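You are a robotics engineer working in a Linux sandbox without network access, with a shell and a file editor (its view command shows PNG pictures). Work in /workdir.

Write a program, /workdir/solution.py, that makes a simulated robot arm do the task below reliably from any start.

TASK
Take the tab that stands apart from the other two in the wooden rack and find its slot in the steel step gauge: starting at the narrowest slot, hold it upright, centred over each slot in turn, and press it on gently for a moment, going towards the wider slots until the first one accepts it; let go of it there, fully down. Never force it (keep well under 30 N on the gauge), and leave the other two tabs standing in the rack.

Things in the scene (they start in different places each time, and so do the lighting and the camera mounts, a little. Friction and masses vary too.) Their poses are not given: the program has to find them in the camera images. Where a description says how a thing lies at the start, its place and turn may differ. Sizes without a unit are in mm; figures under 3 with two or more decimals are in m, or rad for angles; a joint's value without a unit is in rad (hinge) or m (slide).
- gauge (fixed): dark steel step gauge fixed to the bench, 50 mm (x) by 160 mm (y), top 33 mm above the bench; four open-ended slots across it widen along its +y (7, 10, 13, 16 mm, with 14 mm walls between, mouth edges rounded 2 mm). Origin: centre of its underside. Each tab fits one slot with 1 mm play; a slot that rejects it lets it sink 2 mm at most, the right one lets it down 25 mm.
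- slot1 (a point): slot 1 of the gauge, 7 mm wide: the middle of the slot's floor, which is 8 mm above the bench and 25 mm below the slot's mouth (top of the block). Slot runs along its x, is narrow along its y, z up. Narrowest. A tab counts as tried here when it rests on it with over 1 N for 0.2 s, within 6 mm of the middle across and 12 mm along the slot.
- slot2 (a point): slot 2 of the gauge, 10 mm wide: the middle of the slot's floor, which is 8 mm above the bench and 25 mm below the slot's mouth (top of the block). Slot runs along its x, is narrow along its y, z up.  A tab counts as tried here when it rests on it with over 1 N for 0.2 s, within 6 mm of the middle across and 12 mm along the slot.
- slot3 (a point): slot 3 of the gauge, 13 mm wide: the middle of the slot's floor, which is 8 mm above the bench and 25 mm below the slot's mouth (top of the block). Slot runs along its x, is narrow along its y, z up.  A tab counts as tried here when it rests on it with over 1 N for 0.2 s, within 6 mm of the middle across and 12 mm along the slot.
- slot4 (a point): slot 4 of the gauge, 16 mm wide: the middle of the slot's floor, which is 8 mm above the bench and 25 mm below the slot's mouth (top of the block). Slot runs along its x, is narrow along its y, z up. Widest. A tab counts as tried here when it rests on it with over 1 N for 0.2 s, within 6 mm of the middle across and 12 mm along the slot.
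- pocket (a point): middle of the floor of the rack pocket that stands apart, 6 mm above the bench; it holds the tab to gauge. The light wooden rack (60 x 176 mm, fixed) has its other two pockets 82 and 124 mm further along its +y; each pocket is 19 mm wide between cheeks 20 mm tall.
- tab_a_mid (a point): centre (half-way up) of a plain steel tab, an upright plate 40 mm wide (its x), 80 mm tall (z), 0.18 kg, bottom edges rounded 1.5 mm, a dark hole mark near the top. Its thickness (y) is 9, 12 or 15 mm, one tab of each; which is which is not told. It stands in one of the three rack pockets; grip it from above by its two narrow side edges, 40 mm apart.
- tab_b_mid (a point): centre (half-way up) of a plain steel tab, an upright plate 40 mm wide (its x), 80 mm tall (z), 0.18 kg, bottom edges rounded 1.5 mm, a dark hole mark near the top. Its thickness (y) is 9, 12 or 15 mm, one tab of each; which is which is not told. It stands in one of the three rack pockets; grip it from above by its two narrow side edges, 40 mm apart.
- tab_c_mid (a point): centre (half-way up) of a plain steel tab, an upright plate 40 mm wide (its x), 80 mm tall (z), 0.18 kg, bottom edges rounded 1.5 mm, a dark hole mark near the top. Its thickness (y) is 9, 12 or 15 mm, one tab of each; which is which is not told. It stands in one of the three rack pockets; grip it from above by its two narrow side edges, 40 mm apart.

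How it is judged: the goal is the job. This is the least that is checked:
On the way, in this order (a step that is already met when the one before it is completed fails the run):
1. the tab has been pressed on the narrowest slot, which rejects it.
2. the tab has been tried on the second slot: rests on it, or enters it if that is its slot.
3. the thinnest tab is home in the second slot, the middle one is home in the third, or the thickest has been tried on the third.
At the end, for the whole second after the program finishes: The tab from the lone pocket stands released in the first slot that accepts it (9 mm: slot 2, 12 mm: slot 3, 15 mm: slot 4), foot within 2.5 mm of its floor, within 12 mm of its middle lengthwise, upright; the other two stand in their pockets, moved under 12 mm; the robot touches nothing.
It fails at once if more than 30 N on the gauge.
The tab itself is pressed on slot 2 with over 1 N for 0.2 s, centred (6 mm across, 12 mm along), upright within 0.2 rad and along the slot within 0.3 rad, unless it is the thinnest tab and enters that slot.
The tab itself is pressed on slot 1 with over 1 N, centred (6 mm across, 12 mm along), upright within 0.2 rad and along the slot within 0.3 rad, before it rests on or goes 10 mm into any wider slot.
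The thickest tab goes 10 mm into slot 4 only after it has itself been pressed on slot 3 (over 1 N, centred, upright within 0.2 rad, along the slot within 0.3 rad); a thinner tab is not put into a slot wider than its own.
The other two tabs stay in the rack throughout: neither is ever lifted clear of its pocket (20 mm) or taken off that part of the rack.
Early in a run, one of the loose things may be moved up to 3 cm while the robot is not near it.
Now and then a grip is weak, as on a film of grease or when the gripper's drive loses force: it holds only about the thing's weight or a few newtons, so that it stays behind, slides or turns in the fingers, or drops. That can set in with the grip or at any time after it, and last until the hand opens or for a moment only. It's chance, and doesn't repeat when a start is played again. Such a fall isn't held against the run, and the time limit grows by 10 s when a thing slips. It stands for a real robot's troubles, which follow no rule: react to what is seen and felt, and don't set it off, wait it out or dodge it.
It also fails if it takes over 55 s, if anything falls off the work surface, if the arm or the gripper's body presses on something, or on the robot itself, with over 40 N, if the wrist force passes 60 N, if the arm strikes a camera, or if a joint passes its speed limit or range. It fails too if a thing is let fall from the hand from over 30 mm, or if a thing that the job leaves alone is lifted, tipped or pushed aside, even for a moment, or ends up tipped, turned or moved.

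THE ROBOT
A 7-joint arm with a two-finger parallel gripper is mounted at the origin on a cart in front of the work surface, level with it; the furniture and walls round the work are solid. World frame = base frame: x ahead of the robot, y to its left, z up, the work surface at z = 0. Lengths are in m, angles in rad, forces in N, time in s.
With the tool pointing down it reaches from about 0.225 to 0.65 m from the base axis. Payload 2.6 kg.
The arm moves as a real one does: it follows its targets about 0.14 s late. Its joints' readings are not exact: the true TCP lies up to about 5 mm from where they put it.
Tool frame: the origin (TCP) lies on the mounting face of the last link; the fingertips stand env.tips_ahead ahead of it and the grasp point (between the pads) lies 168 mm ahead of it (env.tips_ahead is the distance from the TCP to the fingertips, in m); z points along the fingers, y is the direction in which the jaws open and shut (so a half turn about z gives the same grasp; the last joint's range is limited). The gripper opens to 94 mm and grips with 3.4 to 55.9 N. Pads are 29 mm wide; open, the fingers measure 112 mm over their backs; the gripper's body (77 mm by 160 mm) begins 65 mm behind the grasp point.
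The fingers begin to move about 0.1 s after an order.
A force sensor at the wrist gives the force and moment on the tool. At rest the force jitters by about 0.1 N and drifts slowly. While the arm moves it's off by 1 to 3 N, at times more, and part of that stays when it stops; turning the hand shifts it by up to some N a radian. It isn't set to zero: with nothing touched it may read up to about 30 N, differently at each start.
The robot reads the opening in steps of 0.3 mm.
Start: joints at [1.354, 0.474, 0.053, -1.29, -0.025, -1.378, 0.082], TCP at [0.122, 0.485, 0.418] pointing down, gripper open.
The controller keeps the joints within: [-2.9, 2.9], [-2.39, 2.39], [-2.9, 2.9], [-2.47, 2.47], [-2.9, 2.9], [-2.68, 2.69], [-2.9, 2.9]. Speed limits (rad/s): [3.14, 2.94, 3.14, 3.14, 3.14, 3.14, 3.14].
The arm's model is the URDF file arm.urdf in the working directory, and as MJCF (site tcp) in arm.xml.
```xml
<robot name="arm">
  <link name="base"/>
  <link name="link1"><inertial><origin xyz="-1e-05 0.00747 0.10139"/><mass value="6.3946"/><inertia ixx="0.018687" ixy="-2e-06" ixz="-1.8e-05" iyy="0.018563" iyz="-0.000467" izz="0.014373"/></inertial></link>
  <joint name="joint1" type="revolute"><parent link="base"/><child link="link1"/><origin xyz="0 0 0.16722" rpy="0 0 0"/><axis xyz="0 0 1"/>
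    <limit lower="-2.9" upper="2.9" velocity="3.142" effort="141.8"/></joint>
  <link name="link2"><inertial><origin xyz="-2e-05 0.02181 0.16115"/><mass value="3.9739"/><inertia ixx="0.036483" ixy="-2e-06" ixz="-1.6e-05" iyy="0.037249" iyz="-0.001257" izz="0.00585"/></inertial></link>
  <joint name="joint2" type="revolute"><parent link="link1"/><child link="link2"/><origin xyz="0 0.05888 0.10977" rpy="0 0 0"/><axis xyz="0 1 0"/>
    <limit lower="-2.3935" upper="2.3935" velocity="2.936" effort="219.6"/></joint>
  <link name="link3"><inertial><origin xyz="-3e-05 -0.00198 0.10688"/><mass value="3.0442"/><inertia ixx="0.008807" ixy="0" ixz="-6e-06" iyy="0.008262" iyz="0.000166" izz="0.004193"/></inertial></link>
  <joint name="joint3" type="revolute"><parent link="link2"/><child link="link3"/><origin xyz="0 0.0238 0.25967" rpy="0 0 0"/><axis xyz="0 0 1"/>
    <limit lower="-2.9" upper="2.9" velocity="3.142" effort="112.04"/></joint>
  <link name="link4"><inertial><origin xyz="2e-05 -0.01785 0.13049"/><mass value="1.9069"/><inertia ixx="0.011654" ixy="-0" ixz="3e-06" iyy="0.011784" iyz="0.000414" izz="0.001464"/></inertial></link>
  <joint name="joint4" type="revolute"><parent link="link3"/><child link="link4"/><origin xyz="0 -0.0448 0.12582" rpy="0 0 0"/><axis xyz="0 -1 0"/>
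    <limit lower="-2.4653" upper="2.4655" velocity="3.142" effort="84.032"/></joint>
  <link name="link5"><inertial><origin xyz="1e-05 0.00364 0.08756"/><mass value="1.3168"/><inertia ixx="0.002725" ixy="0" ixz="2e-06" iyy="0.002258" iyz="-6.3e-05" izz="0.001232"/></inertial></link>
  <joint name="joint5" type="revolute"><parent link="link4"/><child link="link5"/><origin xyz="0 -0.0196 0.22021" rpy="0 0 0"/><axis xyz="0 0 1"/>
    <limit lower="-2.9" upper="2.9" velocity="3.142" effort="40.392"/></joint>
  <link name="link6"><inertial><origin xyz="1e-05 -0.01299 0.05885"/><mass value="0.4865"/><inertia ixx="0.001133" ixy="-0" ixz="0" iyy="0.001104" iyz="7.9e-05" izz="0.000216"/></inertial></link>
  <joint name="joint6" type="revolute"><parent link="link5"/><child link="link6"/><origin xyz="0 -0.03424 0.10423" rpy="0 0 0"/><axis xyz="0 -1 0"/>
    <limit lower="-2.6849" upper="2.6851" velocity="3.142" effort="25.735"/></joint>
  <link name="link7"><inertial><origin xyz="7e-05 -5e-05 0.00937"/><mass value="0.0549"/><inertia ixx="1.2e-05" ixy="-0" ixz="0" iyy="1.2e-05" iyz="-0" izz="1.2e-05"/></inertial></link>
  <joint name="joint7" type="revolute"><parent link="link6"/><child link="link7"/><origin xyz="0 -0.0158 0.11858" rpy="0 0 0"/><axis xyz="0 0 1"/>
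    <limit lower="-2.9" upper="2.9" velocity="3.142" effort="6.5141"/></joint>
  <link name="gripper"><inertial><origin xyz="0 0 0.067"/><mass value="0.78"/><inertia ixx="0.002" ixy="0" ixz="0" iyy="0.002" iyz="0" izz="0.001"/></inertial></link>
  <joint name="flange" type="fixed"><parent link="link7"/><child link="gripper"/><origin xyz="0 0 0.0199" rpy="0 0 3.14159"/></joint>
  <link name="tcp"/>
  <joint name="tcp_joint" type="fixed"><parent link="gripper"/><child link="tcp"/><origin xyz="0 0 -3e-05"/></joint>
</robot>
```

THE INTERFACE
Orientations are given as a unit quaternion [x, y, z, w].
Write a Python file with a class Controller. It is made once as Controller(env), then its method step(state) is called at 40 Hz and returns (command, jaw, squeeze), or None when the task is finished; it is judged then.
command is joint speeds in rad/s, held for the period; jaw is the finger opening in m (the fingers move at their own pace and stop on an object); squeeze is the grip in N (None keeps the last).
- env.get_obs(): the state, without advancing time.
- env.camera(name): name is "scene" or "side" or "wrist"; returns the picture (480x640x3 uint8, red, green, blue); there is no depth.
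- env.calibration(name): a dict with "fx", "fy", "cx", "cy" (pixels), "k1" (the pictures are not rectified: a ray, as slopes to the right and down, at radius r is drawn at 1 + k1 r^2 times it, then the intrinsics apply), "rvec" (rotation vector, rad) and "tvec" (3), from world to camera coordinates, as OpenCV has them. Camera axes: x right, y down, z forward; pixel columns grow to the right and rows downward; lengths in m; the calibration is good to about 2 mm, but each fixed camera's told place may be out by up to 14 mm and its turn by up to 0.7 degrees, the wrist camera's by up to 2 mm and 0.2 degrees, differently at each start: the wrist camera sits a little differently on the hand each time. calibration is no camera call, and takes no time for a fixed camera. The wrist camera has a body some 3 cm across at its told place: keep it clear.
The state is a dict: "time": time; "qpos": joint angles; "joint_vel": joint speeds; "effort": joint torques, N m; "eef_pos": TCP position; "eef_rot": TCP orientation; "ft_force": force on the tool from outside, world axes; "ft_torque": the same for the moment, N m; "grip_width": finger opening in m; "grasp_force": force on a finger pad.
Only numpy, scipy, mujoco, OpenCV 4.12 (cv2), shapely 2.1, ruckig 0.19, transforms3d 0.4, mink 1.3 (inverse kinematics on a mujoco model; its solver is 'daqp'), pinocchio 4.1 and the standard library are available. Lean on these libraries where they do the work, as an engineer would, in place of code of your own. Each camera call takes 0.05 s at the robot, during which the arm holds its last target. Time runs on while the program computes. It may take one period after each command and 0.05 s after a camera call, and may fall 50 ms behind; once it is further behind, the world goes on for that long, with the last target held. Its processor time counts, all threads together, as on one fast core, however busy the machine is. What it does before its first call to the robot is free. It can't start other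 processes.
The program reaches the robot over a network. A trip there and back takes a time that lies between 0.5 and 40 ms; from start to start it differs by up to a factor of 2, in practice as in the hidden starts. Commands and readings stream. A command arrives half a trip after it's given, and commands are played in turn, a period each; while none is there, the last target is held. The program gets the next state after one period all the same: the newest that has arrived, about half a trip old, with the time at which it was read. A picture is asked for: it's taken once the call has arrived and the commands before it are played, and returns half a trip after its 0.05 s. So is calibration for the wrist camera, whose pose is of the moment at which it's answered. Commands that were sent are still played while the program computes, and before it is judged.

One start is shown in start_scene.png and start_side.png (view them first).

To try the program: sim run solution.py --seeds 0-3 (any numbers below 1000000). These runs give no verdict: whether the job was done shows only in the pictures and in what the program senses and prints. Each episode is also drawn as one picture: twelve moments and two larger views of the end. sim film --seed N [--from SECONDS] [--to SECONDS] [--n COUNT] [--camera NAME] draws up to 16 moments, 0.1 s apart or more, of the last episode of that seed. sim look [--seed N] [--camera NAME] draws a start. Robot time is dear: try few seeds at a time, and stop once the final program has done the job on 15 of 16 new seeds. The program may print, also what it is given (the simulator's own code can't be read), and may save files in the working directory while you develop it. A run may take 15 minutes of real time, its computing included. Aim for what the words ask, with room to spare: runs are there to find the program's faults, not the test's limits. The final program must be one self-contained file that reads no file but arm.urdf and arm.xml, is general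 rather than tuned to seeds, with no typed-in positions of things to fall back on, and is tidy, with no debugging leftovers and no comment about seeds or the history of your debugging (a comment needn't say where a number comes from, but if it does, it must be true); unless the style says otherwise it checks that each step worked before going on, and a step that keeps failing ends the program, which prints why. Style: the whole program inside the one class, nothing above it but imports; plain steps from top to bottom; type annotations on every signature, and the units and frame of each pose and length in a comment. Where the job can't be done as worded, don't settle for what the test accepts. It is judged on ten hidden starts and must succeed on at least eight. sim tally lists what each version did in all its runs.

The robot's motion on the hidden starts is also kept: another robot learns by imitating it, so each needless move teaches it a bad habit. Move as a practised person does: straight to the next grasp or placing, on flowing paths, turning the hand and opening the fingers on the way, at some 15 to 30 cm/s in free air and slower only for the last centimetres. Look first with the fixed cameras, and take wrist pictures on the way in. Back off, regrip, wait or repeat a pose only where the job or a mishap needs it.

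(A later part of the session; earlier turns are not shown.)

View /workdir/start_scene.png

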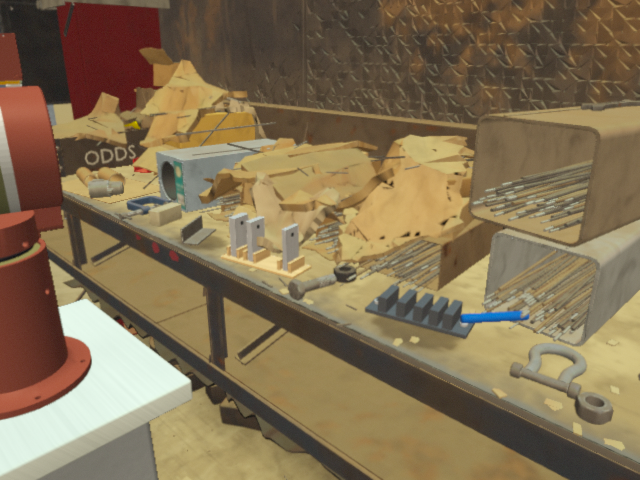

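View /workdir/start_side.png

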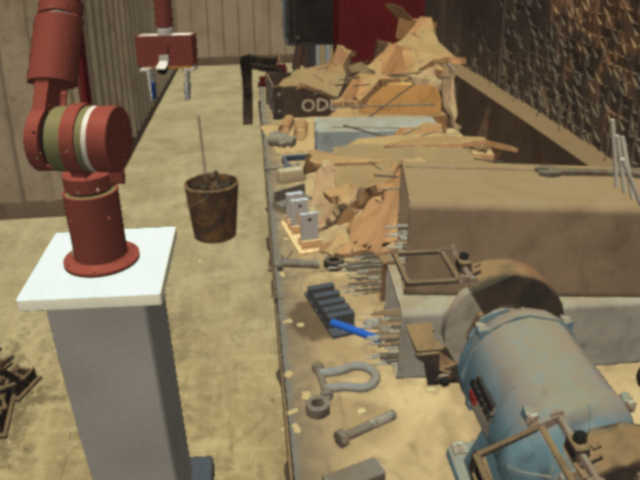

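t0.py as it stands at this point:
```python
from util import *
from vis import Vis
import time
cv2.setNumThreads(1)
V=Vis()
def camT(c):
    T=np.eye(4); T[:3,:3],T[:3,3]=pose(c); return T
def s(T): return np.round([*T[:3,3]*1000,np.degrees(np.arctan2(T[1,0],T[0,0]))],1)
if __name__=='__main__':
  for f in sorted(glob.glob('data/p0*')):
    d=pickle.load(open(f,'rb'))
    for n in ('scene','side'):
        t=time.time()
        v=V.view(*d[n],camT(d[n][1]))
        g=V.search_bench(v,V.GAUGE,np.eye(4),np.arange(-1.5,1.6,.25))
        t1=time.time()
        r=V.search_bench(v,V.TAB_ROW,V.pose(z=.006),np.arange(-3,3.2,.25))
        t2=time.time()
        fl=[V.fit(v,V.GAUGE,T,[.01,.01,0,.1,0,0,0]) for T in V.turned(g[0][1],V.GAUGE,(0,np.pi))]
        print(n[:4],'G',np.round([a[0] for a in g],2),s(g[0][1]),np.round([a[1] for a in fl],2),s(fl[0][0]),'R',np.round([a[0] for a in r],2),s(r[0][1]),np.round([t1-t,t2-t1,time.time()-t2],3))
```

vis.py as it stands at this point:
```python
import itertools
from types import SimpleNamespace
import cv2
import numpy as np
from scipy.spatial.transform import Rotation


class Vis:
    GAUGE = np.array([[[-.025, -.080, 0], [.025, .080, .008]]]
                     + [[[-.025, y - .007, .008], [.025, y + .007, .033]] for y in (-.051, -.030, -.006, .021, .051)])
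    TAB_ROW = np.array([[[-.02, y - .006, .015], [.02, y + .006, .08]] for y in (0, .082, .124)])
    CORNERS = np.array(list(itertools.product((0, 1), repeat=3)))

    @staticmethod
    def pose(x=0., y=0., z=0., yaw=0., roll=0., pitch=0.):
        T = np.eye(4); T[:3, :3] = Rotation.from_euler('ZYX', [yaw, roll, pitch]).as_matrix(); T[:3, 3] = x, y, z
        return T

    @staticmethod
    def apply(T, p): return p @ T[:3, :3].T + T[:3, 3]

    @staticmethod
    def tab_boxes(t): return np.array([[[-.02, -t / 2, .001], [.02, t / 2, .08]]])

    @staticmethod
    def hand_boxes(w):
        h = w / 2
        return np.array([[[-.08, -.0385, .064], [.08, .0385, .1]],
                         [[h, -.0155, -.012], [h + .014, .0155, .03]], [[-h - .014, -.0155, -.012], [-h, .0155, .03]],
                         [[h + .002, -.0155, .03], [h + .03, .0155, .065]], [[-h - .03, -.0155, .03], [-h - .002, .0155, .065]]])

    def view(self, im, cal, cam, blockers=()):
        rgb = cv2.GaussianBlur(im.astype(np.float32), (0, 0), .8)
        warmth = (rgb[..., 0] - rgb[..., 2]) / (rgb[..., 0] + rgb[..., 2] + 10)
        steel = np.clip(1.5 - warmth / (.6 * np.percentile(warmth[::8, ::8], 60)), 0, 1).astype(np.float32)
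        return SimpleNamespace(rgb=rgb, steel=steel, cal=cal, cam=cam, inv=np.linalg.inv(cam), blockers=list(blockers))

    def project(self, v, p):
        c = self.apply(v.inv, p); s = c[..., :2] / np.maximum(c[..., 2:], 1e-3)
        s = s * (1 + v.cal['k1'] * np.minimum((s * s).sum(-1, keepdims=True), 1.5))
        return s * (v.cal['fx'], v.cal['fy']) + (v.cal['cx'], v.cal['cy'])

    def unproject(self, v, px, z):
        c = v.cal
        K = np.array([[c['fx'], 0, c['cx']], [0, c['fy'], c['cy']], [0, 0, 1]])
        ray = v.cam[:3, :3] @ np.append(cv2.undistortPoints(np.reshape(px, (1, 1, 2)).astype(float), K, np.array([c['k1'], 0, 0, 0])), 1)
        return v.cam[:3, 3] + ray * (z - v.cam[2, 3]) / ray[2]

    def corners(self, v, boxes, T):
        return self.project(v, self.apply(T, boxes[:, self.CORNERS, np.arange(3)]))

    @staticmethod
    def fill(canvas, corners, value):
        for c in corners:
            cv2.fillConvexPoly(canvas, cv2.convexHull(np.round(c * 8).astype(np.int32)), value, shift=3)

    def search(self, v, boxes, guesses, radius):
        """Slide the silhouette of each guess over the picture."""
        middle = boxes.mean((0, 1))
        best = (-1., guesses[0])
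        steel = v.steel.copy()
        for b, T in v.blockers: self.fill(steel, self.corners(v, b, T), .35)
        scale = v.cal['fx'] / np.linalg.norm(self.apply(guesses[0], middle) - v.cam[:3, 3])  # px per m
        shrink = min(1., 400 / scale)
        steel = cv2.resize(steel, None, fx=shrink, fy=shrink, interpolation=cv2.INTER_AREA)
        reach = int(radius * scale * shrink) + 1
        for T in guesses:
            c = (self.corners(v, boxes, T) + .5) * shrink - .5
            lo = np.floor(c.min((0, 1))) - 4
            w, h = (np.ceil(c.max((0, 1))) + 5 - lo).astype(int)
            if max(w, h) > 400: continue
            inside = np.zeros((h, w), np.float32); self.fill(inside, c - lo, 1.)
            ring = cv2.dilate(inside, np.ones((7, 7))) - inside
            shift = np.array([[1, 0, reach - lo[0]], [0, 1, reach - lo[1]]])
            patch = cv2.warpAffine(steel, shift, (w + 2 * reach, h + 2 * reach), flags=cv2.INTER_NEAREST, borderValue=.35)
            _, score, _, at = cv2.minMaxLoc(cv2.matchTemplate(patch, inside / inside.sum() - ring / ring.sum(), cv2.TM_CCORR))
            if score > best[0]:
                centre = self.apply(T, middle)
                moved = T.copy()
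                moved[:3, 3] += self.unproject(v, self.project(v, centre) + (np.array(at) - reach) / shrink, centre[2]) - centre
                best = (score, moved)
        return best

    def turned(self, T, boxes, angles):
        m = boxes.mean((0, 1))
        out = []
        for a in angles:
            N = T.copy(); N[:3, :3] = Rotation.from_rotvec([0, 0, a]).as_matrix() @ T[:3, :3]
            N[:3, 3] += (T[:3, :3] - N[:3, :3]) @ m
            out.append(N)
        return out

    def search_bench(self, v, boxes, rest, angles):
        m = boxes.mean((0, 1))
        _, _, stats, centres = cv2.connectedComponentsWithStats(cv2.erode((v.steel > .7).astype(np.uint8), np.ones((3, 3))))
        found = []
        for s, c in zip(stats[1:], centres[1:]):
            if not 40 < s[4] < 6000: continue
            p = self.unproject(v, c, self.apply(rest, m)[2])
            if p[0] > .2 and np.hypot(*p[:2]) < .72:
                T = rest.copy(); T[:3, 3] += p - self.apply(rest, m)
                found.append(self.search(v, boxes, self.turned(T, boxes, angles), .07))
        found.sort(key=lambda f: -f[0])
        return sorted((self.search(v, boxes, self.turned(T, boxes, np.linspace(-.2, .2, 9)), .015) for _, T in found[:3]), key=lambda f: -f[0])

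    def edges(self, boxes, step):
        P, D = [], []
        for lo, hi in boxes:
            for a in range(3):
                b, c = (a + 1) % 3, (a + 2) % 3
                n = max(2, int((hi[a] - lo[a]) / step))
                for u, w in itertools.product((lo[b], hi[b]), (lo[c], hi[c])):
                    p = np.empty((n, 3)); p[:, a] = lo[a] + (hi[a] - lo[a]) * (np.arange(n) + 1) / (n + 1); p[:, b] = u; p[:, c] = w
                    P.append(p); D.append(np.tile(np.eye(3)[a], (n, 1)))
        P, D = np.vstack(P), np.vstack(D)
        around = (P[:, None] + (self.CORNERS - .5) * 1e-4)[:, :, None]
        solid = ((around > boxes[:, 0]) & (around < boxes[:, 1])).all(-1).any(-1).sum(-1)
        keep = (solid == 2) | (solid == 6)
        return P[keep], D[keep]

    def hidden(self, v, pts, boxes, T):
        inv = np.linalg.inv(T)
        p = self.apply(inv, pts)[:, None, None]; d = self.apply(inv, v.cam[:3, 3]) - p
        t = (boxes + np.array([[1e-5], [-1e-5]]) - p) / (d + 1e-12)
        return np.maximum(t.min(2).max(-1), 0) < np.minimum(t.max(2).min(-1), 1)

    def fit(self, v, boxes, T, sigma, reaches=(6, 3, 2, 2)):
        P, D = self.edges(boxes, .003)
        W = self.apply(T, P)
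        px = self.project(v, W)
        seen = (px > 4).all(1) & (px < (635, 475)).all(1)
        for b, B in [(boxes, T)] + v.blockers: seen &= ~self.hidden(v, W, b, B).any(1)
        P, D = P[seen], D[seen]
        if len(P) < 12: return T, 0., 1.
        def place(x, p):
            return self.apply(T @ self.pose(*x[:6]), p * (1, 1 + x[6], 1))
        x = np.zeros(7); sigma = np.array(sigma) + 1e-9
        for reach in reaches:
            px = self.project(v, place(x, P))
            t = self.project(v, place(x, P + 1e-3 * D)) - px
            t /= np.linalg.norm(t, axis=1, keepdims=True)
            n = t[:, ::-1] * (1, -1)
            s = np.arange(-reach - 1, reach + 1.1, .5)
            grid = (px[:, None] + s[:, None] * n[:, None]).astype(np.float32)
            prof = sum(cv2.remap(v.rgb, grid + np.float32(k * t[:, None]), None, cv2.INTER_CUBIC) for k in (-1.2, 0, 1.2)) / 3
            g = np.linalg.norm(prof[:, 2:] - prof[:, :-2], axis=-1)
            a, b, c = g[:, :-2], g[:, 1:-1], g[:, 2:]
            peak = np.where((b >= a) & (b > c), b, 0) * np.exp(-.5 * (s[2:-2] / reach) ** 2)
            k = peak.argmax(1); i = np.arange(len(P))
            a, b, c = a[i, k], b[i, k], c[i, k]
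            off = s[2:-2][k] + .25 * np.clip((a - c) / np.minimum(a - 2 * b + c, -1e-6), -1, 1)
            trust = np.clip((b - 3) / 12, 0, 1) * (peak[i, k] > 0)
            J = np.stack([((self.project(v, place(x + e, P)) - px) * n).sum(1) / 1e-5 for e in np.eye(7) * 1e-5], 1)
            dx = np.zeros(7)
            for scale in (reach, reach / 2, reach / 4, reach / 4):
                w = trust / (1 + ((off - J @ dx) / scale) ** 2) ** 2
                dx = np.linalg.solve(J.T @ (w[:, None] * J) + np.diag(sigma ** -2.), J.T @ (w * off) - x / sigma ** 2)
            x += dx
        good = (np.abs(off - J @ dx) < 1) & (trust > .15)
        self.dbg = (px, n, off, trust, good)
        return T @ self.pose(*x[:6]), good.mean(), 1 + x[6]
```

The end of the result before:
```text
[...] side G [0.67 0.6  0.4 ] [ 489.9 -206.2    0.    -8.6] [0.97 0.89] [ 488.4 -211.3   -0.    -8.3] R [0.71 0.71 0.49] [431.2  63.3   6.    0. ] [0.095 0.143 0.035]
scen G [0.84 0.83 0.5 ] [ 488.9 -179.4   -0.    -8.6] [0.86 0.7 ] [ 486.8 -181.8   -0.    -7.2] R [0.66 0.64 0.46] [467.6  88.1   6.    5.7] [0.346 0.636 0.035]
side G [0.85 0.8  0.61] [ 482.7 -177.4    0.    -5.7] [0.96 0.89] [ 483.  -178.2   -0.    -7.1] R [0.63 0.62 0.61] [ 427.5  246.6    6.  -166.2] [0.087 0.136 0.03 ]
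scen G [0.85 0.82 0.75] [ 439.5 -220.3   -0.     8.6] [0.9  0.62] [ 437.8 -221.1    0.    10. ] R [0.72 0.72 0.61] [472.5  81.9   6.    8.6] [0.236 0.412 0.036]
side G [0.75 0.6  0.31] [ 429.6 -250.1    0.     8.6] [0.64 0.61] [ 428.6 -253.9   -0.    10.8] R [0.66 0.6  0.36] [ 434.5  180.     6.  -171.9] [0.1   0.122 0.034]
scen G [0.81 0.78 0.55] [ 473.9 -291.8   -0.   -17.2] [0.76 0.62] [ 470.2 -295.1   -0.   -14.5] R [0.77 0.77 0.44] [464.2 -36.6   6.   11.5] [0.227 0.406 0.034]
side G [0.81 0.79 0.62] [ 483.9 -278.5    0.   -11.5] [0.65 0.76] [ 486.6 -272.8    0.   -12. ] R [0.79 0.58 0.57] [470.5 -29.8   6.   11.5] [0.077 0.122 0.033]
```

```bash
cd /workdir; cat > t1.py <<'E'
from t0 import *
H=np.eye(4); H[:3,:3]=[[0,1,0],[1,0,0],[0,0,-1]]; H[2,3]=.168
def hand(o):
    T=np.eye(4); T[:3,:3]=R.from_quat(o['eef_rot']).as_matrix(); T[:3,3]=o['eef_pos']; return T@H
def draw(V,im,k=3,pad=15):
    px,n,off,tr,good=V.dbg
    b=cv2.resize(cv2.convertScaleAbs(im,alpha=1.4),None,fx=k,fy=k,interpolation=cv2.INTER_CUBIC)
    for p,nn,o,g in zip(px,n,off,good):
        cv2.circle(b,tuple(np.round((p+.5)*k-.5).astype(int)),1,(0,255,0) if g else (255,0,0),-1)
    c=((px.min(0)+px.max(0))/2*k).astype(int)
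    return cv2.getRectSubPix(b,(480,800),(float(c[0]),float(c[1])))
if __name__=='__main__':
  rows=[]
  for f in sorted(glob.glob('data/p1*')):
    log,pics=pickle.load(open(f,'rb'))
    v=V.view(pics[0]['im'],pics[0]['cal'],camT(pics[0]['cal']))
    G=V.search_bench(v,V.GAUGE,np.eye(4),np.arange(-1.5,1.6,.25))[0][1]; Rk=V.search_bench(v,V.TAB_ROW,V.pose(z=.006),np.arange(-3,3.2,.25))[0][1]
    print(s(G),s(Rk)); row=[]
    for i,p in enumerate(pics):
        if i<2: continue
        t=time.time()
        v=V.view(p['im'],p['cal'],camT(p['cal']),[(V.hand_boxes(.094),hand(p['o1']))])
        st=log[p['k']-1][0]; vel=(p['o1']['eef_pos']-st['eef_pos'])/(p['o1']['time']-st['time'])
        if i<7:
            sc,T=V.search(v,V.TAB_ROW,V.turned(Rk,V.TAB_ROW,np.linspace(-.15,.15,5)),.06)
            B=V.tab_boxes(.012);B[0,0,2]=.015
            sc2,T=V.search(v,B,[T],.035)
            T,q,k=V.fit(v,B,T,[.01,.01,.004,.2,0,0,.3])
            print(p['tag'],'tab',round(sc,2),round(sc2,2),s(T),round(q,2),round(k*12,1),vel.round(3),round(p['o1']['time']-st['time'],3),round(time.time()-t,3))
        elif i>7:
            sc,T=V.search(v,V.GAUGE,V.turned(G,V.GAUGE,np.linspace(-.12,.12,5)),.06)
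            T,q,k=V.fit(v,V.GAUGE,T,[.01,.01,.004,.2,.005,.005,0])
            print(p['tag'],'gauge',round(sc,2),s(T),round(q,2),vel.round(3),round(p['o1']['time']-st['time'],3),round(time.time()-t,3))
        if i in(6,10): row.append(draw(V,p['im']))
    rows+=row
  cv2.imwrite('a.png',np.vstack([np.hstack(rows[0::2]),np.hstack(rows[1::2])])[...,::-1])
E
python3 t1.py
```

View /workdir/a.png

```text
[ 443.9 -280.4   -0.     8.6] [460.  -15.5   6.    5.7]
mov tab 0.21 0.0 [433.6 -49.4   6.    1.4] 0.0 12.0 [ 0.2   -0.277 -0.024] 0.05 0.013
mov tab 0.41 0.09 [455.  -10.    6.    5.7] 0.0 12.0 [ 0.095 -0.134 -0.015] 0.058 0.01
rest tab 0.59 0.37 [ 4.512e+02 -1.360e+01  2.600e+00  4.000e-01] 0.81 11.8 [ 0.001 -0.001 -0.003] 0.05 0.012
mov tab 0.5 0.26 [449.5  -8.6   5.9   4.9] 0.69 12.1 [-0.003 -0.    -0.179] 0.05 0.012
rest tab 0.46 0.08 [454.9  -2.5   6.    5.7] 0.0 12.0 [-0.001 -0.    -0.001] 0.05 0.009
mov gauge 0.07 [ 4.034e+02 -2.220e+02 -4.000e-01 -2.100e+00] 0.15 [ 0.01  -0.317 -0.001] 0.058 0.02
mov gauge 0.37 [ 445.9 -285.4    3.4   12.9] 0.91 [ 0.011 -0.228  0.002] 0.05 0.017
rest gauge 0.72 [ 445.2 -272.3    2.5   13. ] 0.83 [ 0. -0.  0.] 0.05 0.023
[ 426.8 -217.8   -0.     0. ] [453.5  93.    6.    5.7]
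mov tab 0.54 0.37 [461.2  82.4   6.6  10.4] 0.64 11.3 [ 0.2   -0.277 -0.024] 0.05 0.02
mov tab 0.71 0.77 [460.5  86.6   6.6   5.1] 0.72 11.6 [ 0.097 -0.137 -0.016] 0.05 0.022
rest tab 0.44 0.79 [456.2  93.4   5.6   5.6] 1.0 11.4 [ 0.001 -0.001 -0.003] 0.05 0.024
mov tab 0.39 0.78 [454.8  93.    5.9   5.6] 0.84 11.0 [-0.003 -0.    -0.18 ] 0.058 0.022
rest tab 0.23 0.82 [456.4  92.9   6.4   5.6] 1.0 11.2 [-0.001 -0.    -0.001] 0.058 0.022
mov gauge 0.3 [ 434.3 -231.9    2.7    2.5] 0.86 [ 0.01  -0.319 -0.001] 0.05 0.025
mov gauge 0.67 [ 434.8 -225.1    2.8    2.4] 0.84 [ 0.011 -0.228  0.002] 0.05 0.03
rest gauge 0.77 [ 434.4 -213.3    3.6    2.5] 0.9 [ 0. -0.  0.] 0.05 0.032
[ 442.7 -236.2    0.   -14.3] [433.3  42.7   6.  -17.2]
mov tab 0.38 0.05 [445.6  51.3   6.  -21.5] 0.0 12.0 [ 0.199 -0.276 -0.024] 0.067 0.014
mov tab 0.55 0.64 [435.3  19.6   5.7 -16.9] 0.71 14.5 [ 0.097 -0.136 -0.016] 0.067 0.02
rest tab 0.64 0.76 [430.   26.9   3.3 -17.8] 0.84 14.7 [ 0.001 -0.001 -0.003] 0.067 0.019
mov tab 0.57 0.74 [429.6  27.4  -4.4 -17.7] 0.85 14.4 [-0.003 -0.    -0.178] 0.067 0.02
rest tab 0.57 0.58 [429.9  26.3   4.3 -18. ] 0.83 14.7 [-0.001 -0.    -0.001] 0.067 0.02
mov gauge 0.2 [ 4.523e+02 -2.607e+02 -2.000e-01 -1.170e+01] 0.77 [ 0.01  -0.318 -0.001] 0.067 0.023
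mov gauge 0.58 [ 453.2 -254.7    0.9  -11.7] 0.8 [ 0.011 -0.227  0.002] 0.067 0.028
rest gauge 0.86 [ 452.7 -240.2    1.1  -11.6] 0.86 [ 0. -0.  0.] 0.067 0.03
```

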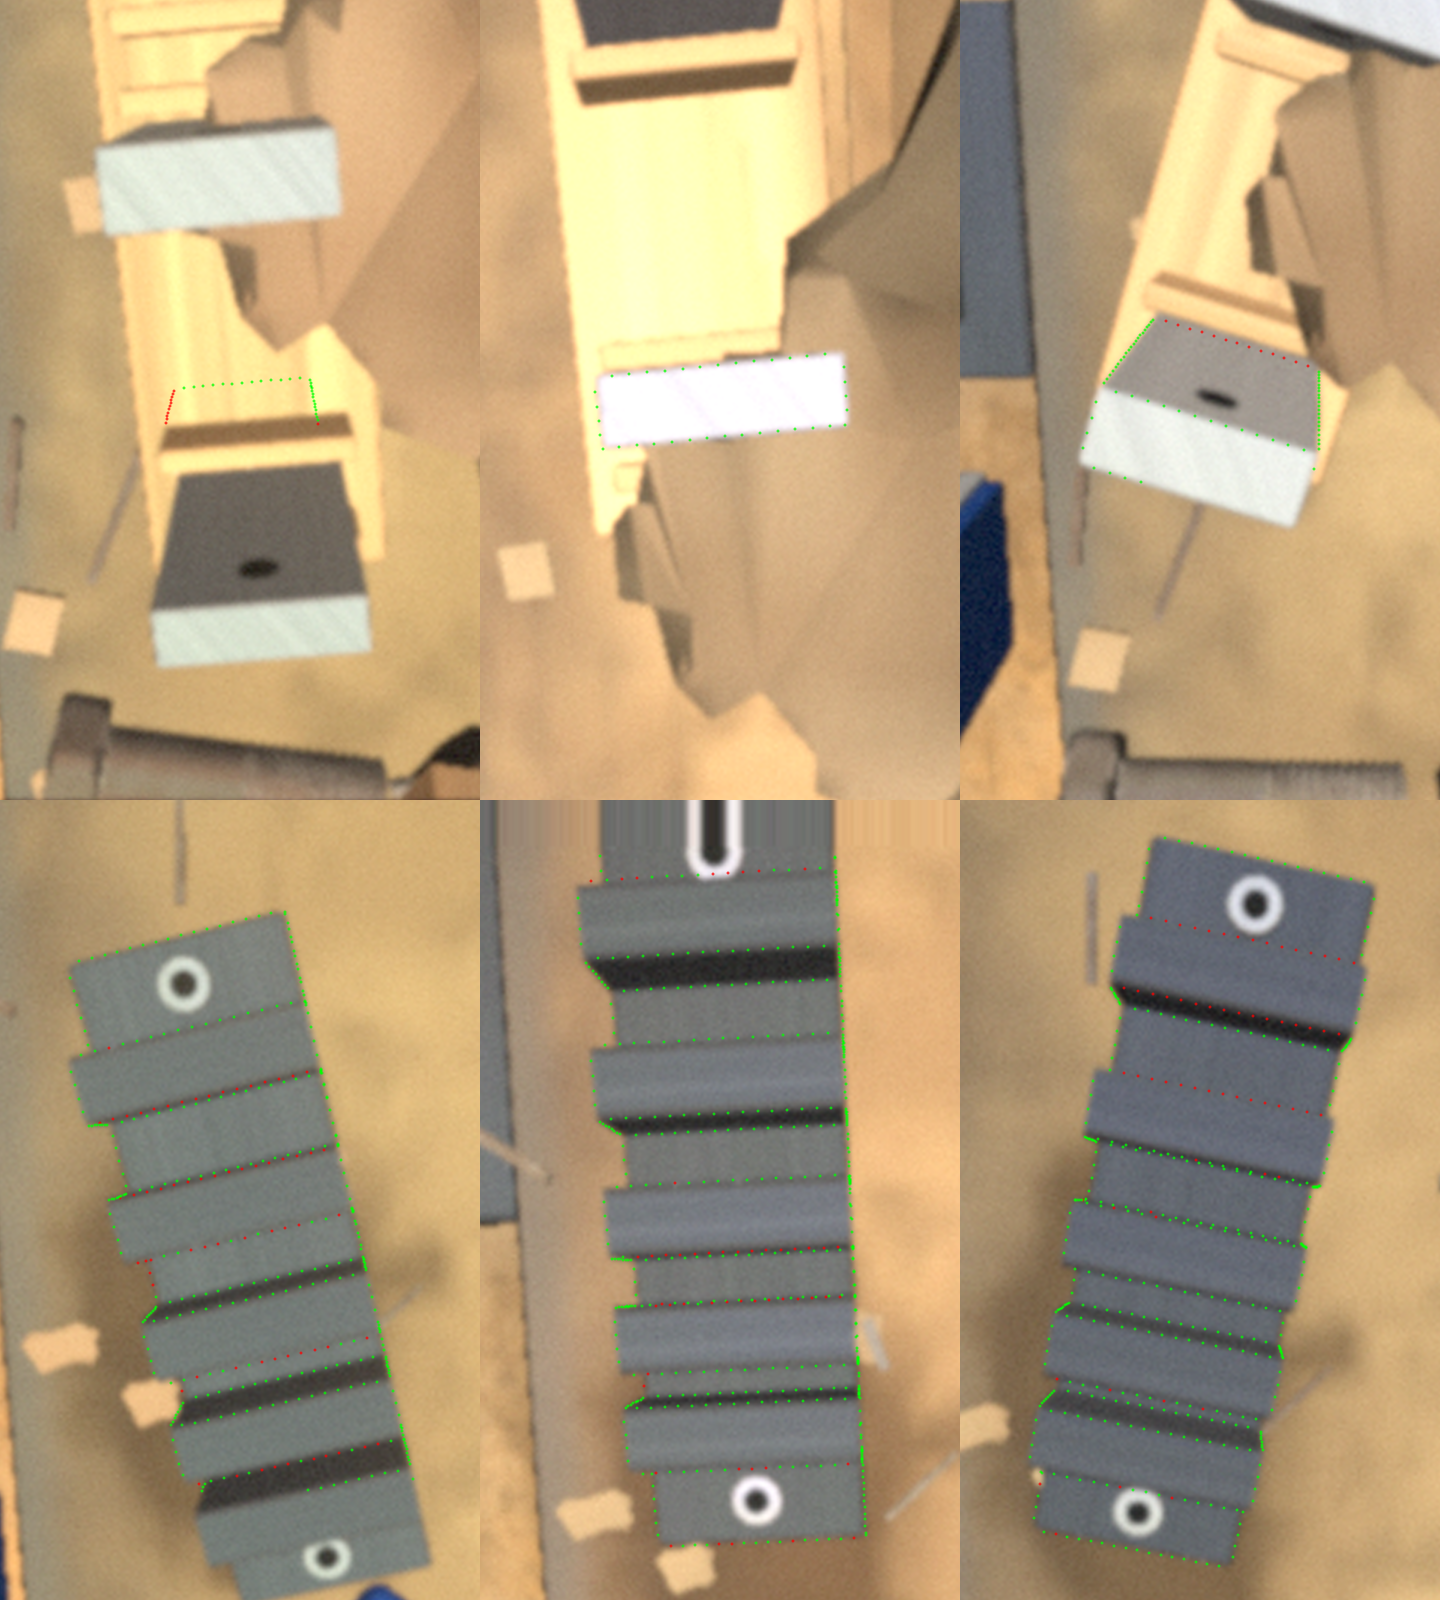

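```bash
cd /workdir; cat > ctl1.py <<'E'
import mink, mujoco, ruckig, pickle, time
class Controller(Vis):
    DT=.025
    SLOTS=(-.0405,-.018,.0075,.036)
    TOOL=np.array([[0,1,0,0],[1,0,0,0],[0,0,-1,.168],[0,0,0,1.]])
    def __init__(self, env):
        cv2.setNumThreads(1)
        self.env=env
        model=mujoco.MjModel.from_xml_path('arm.xml')
        self.arm=mink.Configuration(model)
        self.task=mink.FrameTask('tcp','site',1.,.5)
        self.elbow=mink.PostureTask(model,[0,0,.05,0,0,0,0])
        self.limits=[mink.ConfigurationLimit(model,min_distance_from_limits=.03),mink.VelocityLimit(model,{f'joint{i}':2.2 for i in range(1,8)})]
        self.state=env.get_obs()
        self.arm.update(self.state['qpos']); self.elbow.set_target(self.state['qpos'])
        c=env.calibration('wrist'); self.wcal=c
        self.mount=np.linalg.inv(self.hand())@self.campose(c)
        self.otg=ruckig.Ruckig(6,self.DT); self.inp=ruckig.InputParameter(6); self.out=ruckig.OutputParameter(6)
        self.goal=self.vec(self.hand()); self.inp.current_position=self.goal
        self.inp.max_acceleration=[.7,.7,.8,3,3,3]; self.inp.max_jerk=[5,5,6,20,20,20]
        S=ruckig.Synchronization
        self.inp.per_dof_synchronization=[S.Time,S.Time,S.No,S.Time,S.Time,S.Time]
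        self.vz=.2; self.jaw=.094; self.squeeze=None
        self.log=[]; self.pics=[]; self.tag=''
        self.plan=self.run()
    def campose(self,c):
        T=np.eye(4);T[:3,:3]=Rotation.from_rotvec(c['rvec']).as_matrix();T[:3,3]=c['tvec'];return np.linalg.inv(T)
    def vec(self,T): return np.r_[T[:3,3],Rotation.from_matrix(T[:3,:3]).as_euler('ZYX')]
    def hand(self,s=None):
        s=s or self.state
        T=np.eye(4);T[:3,:3]=Rotation.from_quat(s['eef_rot']).as_matrix();T[:3,3]=s['eef_pos'];return T@self.TOOL
    def say(self,*a): print('%.2f'%self.state['time'],*[np.round(self.vec(x)*[1e3,1e3,1e3,57.3,57.3,57.3],1).tolist() if getattr(x,'shape',0)==(4,4) else np.round(x,3) if not isinstance(x,str) else x for x in a])
    def step(self,state):
        self.state=state
        if next(self.plan,'end')=='end':
            pickle.dump((self.log,self.pics,self.wcal,self.mount),open('data/r_%d.pkl'%(time.time()*1000),'wb'))
            return None
        self.inp.target_position=self.goal; self.inp.max_velocity=[.24,.24,self.vz,1.2,1,1]
        self.otg.update(self.inp,self.out); self.out.pass_to_input(self.inp)
        self.task.set_target(mink.SE3.from_matrix(self.pose(*self.out.new_position)@np.linalg.inv(self.TOOL)))
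        v=mink.solve_ik(self.arm,[self.task,self.elbow],self.DT,'daqp',1e-6,limits=self.limits)
        self.arm.integrate_inplace(v,self.DT)
        self.log.append((state,np.array(self.out.new_position),self.vec(self.hand()),self.tag))
        return v,self.jaw,self.squeeze
    def left(self): return self.goal-self.inp.current_position
    def wait(self,t):
        for _ in range(round(t/self.DT)): yield
    def until(self,xy=1.,z=1.):
        while np.hypot(*self.left()[:2])>xy or abs(self.left()[2])>z: yield
    def nudge(self,d):
        d=np.r_[d,0,0,0]; self.goal=self.goal+d; self.inp.current_position=self.inp.current_position+d
    def look(self):
        a=self.state; im=self.env.camera('wrist'); b=self.env.get_obs()
        u=(b['time']-.058-a['time'])/(b['time']-a['time'])
        H=self.pose(*((1-u)*self.vec(self.hand(a))+u*self.vec(self.hand(b))))
        v=self.view(im,self.wcal,H@self.mount,[(self.hand_boxes(a['grip_width']),H)]); v.hand=H
        self.pics.append(dict(im=im,H=H,a=a,b=b,tag=self.tag))
        return v
    def held(self,v):
        T,q,k=self.fit(v,self.tab_boxes(self.thick),v.hand@self.grip,[.002,.003,.004,.01,.005,.05,0],(5,3,2))
        self.grip=np.linalg.inv(v.hand)@T
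        self.say('held',self.grip,q); v.blockers.append((self.tab_boxes(self.thick+.002),T))
    def over(self,i,h): return self.vec(self.gauge@self.pose(0,self.SLOTS[i],.033+h)@np.linalg.inv(self.grip))
    def run(self):
        c=self.env.calibration('scene'); v=self.view(self.env.camera('scene'),c,self.campose(c))
        self.gauge=self.search_bench(v,self.GAUGE,np.eye(4),np.arange(-1.5,1.6,.3))[0][1]
        tab=self.search_bench(v,self.TAB_ROW,self.pose(z=.006),np.arange(-1.5,1.6,.3))[0][1]
        self.say('coarse',self.gauge,tab)
        self.goal=self.vec(tab@self.pose(z=.16)); self.vz=.05; self.jaw=.07
        yield from self.until(.05)
        v=self.look()
        sc,tab=self.search(v,self.TAB_ROW,self.turned(tab,self.TAB_ROW,np.linspace(-.15,.15,5)),.06)
        B=self.tab_boxes(.012);B[0,0,2]=.015
        sc2,tab=self.search(v,B,[tab],.035)
        tab,q,k=self.fit(v,B,tab,[.01,.01,.002,.2,0,0,.3]); self.say('tab',sc,sc2,tab,q,k*12)
        self.goal=self.vec(tab@self.pose(z=.052)); self.vz=.12
        yield from self.until(z=.07)
        v=self.look()
        sc2,tab=self.search(v,B,[tab],.015)
        tab,q,k=self.fit(v,B,tab,[.01,.01,.003,.2,0,0,.3]); self.say('tab',sc2,tab,q,k*12)
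        self.thick=min((.009,.012,.015),key=lambda t:abs(t-k*.012))
        self.goal=self.vec(tab@self.pose(z=.052))
        yield from self.until(.0005,.001)
        self.tag='close'; self.jaw=0.; self.squeeze=35.
        yield from self.wait(.25)
        for _ in range(60):
            if self.state['grasp_force']>20: break
            yield
        self.say('grip',self.state['grip_width'],self.state['grasp_force'])
        self.grip=np.linalg.inv(self.hand())@tab
        self.tag='lift'; self.goal[2]+=.065; self.vz=.15
        yield from self.until(z=.03)
        self.goal[[0,1,3,4,5]]=self.over(0,.03)[[0,1,3,4,5]]
        yield from self.wait(.35)
        self.held(self.look())
        yield from self.until(.04)
        self.tag='gauge'
        v=self.look(); self.held(v)
        sc,G=self.search(v,self.GAUGE,self.turned(self.gauge,self.GAUGE,np.linspace(-.12,.12,5)),.06)
        self.gauge,q,_=self.fit(v,self.GAUGE,G,[.01,.01,.004,.2,.003,.003,0]); self.say('gauge',sc,self.gauge,q)
        self.goal=self.over(0,.008); self.vz=.08
        yield from self.until(.0005,.001)
        yield from self.wait(.1)
        for i in range(4):
            v=self.look(); self.held(v)
            self.gauge,q,_=self.fit(v,self.GAUGE,self.gauge,[.003,.003,.003,.05,.003,.003,0],(4,2,2)); self.say('gauge',self.gauge,q)
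            self.goal=self.over(i,.003)
            yield from self.until(.0005,.0005)
            self.tag='press%d'%i
            F=[]
            for _ in range(8):
                F.append(self.state['ft_force']); yield
            F0=np.mean(F[-4:],0); n=0
            for _ in range(400):
                f=self.state['ft_force']-F0
                depth=.033-(np.linalg.inv(self.gauge)@self.hand()@self.grip)[2,3]
                vmax=.015 if .004<depth<.02 else .004
                self.nudge([0,0,-self.DT*np.clip((6-f[2])*(.0004 if f[2]>2 else 1),-.01,vmax)])
                n=n+1 if f[2]>3 else 0
                if n>24: break
                yield
            self.say('pressed',i,depth*1e3,f,np.linalg.inv(self.gauge)@self.hand()@self.grip)
            v=self.look(); self.held(v)
            G,q,_=self.fit(v,self.GAUGE,self.gauge,[.003,.003,.003,.05,.003,.003,0],(4,2,2)); self.say('gauge',G,q,np.linalg.inv(G)@v.hand@self.grip)
            if depth>.015 or i==3 or self.thick<.008+.003*i: break
            self.tag='hop'
            self.goal[2]=self.over(i,.006)[2]
            yield from self.until(z=.002)
            self.goal=self.over(i+1,.006)
            yield from self.until(.0005,.001)
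            yield from self.wait(.1)
        self.tag='open'; self.jaw=.065
        yield from self.wait(.5)
        self.goal[2]+=.06; self.vz=.15
        yield from self.until(z=.001)
        self.look()
E
sed -i 's/\[-.08, -.0385, .064\], \[.08, .0385, .1\]/[-.08, -.0385, .108], [.08, .0385, .15]/' vis.py
cat vis.py ctl1.py > dev.py; sim run dev.py --seeds 1-3
```

```text
seed 1: ran (22.69 s, 0.16 s of it while the program computed)
  peaks (forces smoothed over 0.04 s; joint_speed as a share of its limit): {'wrist_N': 10.36, 'joint_speed': 0.29}
  printed:
    0.00 coarse [447.2, -276.0, -0.0, 11.5, 0.0, 0.0] [459.6, -14.7, 6.0, 5.7, 0.0, 0.0]
    2.39 tab 0.688 0.662 [449.7, -11.5, 6.0, 9.8, 0.0, 0.0] 0.703 12.575
    2.92 tab 0.814 [451.4, -14.2, 4.6, 4.8, 0.0, -0.0] 0.854 11.796
    3.87 grip 0.04 34.993
    4.62 held [-1.9, -0.7, -52.7, -0.1, 0.1, 0.6] 0.975
    5.67 held [-1.9, -0.6, -52.6, -0.1, 0.1, 0.6] 0.961
    5.67 gauge 0.449 [445.0, -270.8, 1.4, 13.0, -0.0, 0.2] 0.887
    6.38 held [-1.8, -0.5, -52.8, -0.1, 0.1, 0.7] 0.948
    6.38 gauge [445.4, -272.9, 3.0, 13.0, -0.0, 0.1] 0.881
    9.50 pressed 0 4.533 [-0.88  -0.029 11.043] [0.6, -41.7, 28.5, 0.0, -0.1, -0.2]
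    9.50 held [-1.9, -0.3, -52.7, -0.1, 0.1, 0.8] 0.87
    9.50 gauge [445.3, -272.7, 3.0, 13.0, -0.1, 0.1] 0.915 [0.6, -41.7, 28.6, -0.0, -0.0, -0.0]
    10.38 held [-2.1, 1.7, -51.8, -0.2, 0.2, 1.8] 0.805
    10.38 gauge [445.3, -272.9, 2.6, 13.0, -0.0, 0.1] 0.827
    13.31 pressed 1 3.416 [-1.408  1.18   9.573] [0.4, -18.4, 29.6, 0.0, -0.1, -0.1]
    13.31 held [-1.9, -0.4, -52.6, -0.2, 0.2, 0.7] 0.921
    13.31 gauge [445.2, -272.8, 2.6, 13.1, -0.1, 0.2] 0.835 [0.6, -20.6, 28.9, -0.0, -0.0, -1.2]
    14.21 held [-1.9, 0.3, -53.1, -0.2, 0.1, 1.4] 0.87
    14.21 gauge [445.2, -272.9, 1.9, 13.1, -0.1, 0.3] 0.833
    20.16 pressed 2 28.581 [-1.123 -0.642 12.411] [0.6, 6.9, 4.4, 0.0, -0.1, -0.1]
    20.16 held [-1.9, -0.1, -52.3, -0.1, 0.1, 0.9] 0.623
    20.16 gauge [445.1, -273.0, 1.8, 13.0, -0.1, 0.4] 0.872 [0.7, 6.5, 5.3, 0.1, -0.1, -0.6]
seed 2: ran (25.2 s, 0.12 s of it while the program computed)
  peaks (forces smoothed over 0.04 s; joint_speed as a share of its limit): {'wrist_N': 9.89, 'joint_speed': 0.24}
  printed:
    0.01 coarse [442.7, -236.1, -0.0, -14.3, 0.0, 0.0] [433.4, 42.7, 6.0, -17.2, 0.0, 0.0]
    2.13 tab 0.47 0.205 [430.0, 27.2, 6.0, -18.8, 0.0, 0.0] 0.911 12.522
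    2.67 tab 0.759 [429.2, 26.4, 4.8, -18.0, 0.0, 0.0] 0.865 14.752
    3.66 grip 0.04 35.001
    4.41 held [-0.2, -0.8, -53.1, -0.1, 0.0, 0.4] 0.951
    5.47 held [-0.3, -0.4, -52.7, -0.2, 0.1, 0.6] 0.964
    5.47 gauge 0.45 [451.6, -239.4, 0.0, -11.8, 0.0, 0.0] 0.883
    6.16 held [-0.3, -0.5, -53.0, -0.1, 0.1, 0.6] 1.0
    6.16 gauge [452.1, -240.4, 1.3, -11.7, -0.0, -0.0] 0.807
    8.90 pressed 0 2.664 [-1.325  0.809 12.167] [0.8, -40.9, 30.3, 0.0, -0.1, -0.1]
    8.90 held [-0.4, -0.2, -53.0, -0.1, 0.2, 0.8] 1.0
    8.90 gauge [452.0, -240.4, 1.3, -11.7, -0.1, -0.1] 0.795 [0.8, -40.5, 30.3, 0.1, -0.0, 0.2]
    9.76 held [-0.4, -0.4, -53.0, -0.1, 0.2, 0.6] 0.976
    9.76 gauge [452.0, -240.4, 1.2, -11.7, -0.1, -0.0] 0.851
    12.45 pressed 1 2.589 [-0.654 -0.416 10.916] [0.8, -18.2, 30.4, 0.0, -0.1, -0.0]
    12.45 held [-0.4, -0.5, -52.7, -0.1, 0.2, 0.6] 0.988
    12.45 gauge [451.9, -240.5, 1.2, -11.7, -0.1, 0.0] 0.932 [0.9, -18.1, 30.7, 0.0, -0.1, -0.1]
    13.33 held [-0.4, -0.5, -52.9, -0.1, 0.2, 0.5] 0.963
    13.33 gauge [451.9, -240.4, 0.7, -11.6, -0.1, 0.1] 0.964
    16.15 pressed 2 3.142 [-0.348 -3.061  7.457] [0.7, 6.8, 29.9, -0.0, -0.1, -0.0]
    16.15 held [-0.3, -1.0, -52.7, -0.1, 0.1, 0.1] 0.951
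    16.15 gauge [451.8, -240.5, 0.6, -11.7, -0.1, 0.1] 0.912 [0.9, 6.5, 30.1, 0.0, -0.2, -0.5]
    17.06 held [0.1, -0.6, -53.3, 0.0, -0.1, 0.6] 0.915
    17.06 gauge [451.7, -240.5, -0.3, -11.7, -0.1, 0.1] 0.901
    22.65 pressed 3 26.395 [-1.519 -5.859  6.045] [0.6, 35.5, 6.6, 0.0, -0.1, -0.1]
    22.65 held [-0.2, -0.4, -52.1, 0.0, -0.1, 0.2] 0.585
    22.65 gauge [451.5, -240.8, -0.0, -11.7, -0.1, 0.1] 0.857 [0.4, 36.0, 7.6, 0.1, -0.1, -0.4]
seed 3: ran (18.76 s, 0.28 s of it while the program computed)
  peaks (forces smoothed over 0.04 s; joint_speed as a share of its limit): {'wrist_N': 6.89, 'joint_speed': 0.3}
  printed:
    0.00 coarse [426.5, -219.5, -0.0, 2.9, 0.0, 0.0] [453.3, 92.7, 6.0, 5.7, 0.0, 0.0]
    2.09 tab 0.611 0.402 [453.5, 95.2, 5.8, 15.4, 0.0, 0.0] 0.699 11.819
    2.69 tab 0.719 [456.3, 91.3, 3.3, 5.2, 0.0, -0.0] 0.775 11.789
    3.67 grip 0.04 34.994
    4.42 held [-0.4, -0.5, -50.5, -0.2, 0.1, 0.3] 0.975
    5.67 held [-0.5, -0.3, -49.9, -0.2, 0.1, 0.2] 0.975
    5.67 gauge 0.467 [433.8, -213.7, 1.8, 2.5, -0.0, 0.1] 0.946
    6.38 held [-0.5, 0.6, -49.3, -0.2, 0.0, 0.5] 0.917
    6.38 gauge [434.1, -213.8, 3.1, 2.5, -0.0, 0.0] 0.969
    9.18 pressed 0 3.041 [-1.413 -0.57   8.019] [0.6, -41.1, 30.0, 0.0, -0.1, -0.1]
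    9.18 held [-0.5, 1.0, -49.0, -0.2, 0.0, 0.7] 0.783
    9.18 gauge [434.0, -213.6, 3.0, 2.5, -0.1, -0.0] 0.97 [0.6, -40.9, 30.2, 0.0, -0.1, 0.2]
    10.03 held [-0.3, 1.7, -49.1, -0.1, -0.1, 1.2] 0.855
    10.03 gauge [434.0, -213.9, 2.8, 2.5, -0.1, 0.1] 0.924
    12.82 pressed 1 3.466 [0.722 3.795 6.501] [0.7, -17.8, 29.5, 0.0, -0.1, -0.0]
    12.82 held [-0.3, 1.3, -49.1, -0.1, -0.1, 1.1] 0.714
    12.82 gauge [433.9, -213.7, 2.5, 2.5, -0.1, 0.1] 0.996 [0.8, -18.4, 29.8, 0.1, -0.1, -0.2]
    13.69 held [-0.8, 2.8, -48.2, -0.2, 0.1, 1.7] 0.798
    13.69 gauge [433.9, -213.7, 2.0, 2.5, -0.1, 0.2] 0.959
    16.23 pressed 2 2.497 [0.897 4.098 5.096] [0.2, 7.5, 30.5, -0.0, -0.0, -0.0]
    16.23 held [-0.5, 2.5, -48.9, -0.2, 0.0, 1.9] 0.78
    16.23 gauge [433.8, -213.8, 2.0, 2.5, -0.1, 0.3] 0.918 [0.6, 7.3, 29.8, -0.0, -0.1, 0.1]
seed 1 drawn, picture: /workdir/pics/film_20_1.png
seed 2 drawn, picture: /workdir/pics/film_20_2.png
seed 3 drawn, picture: /workdir/pics/film_20_3.png
3 run
```

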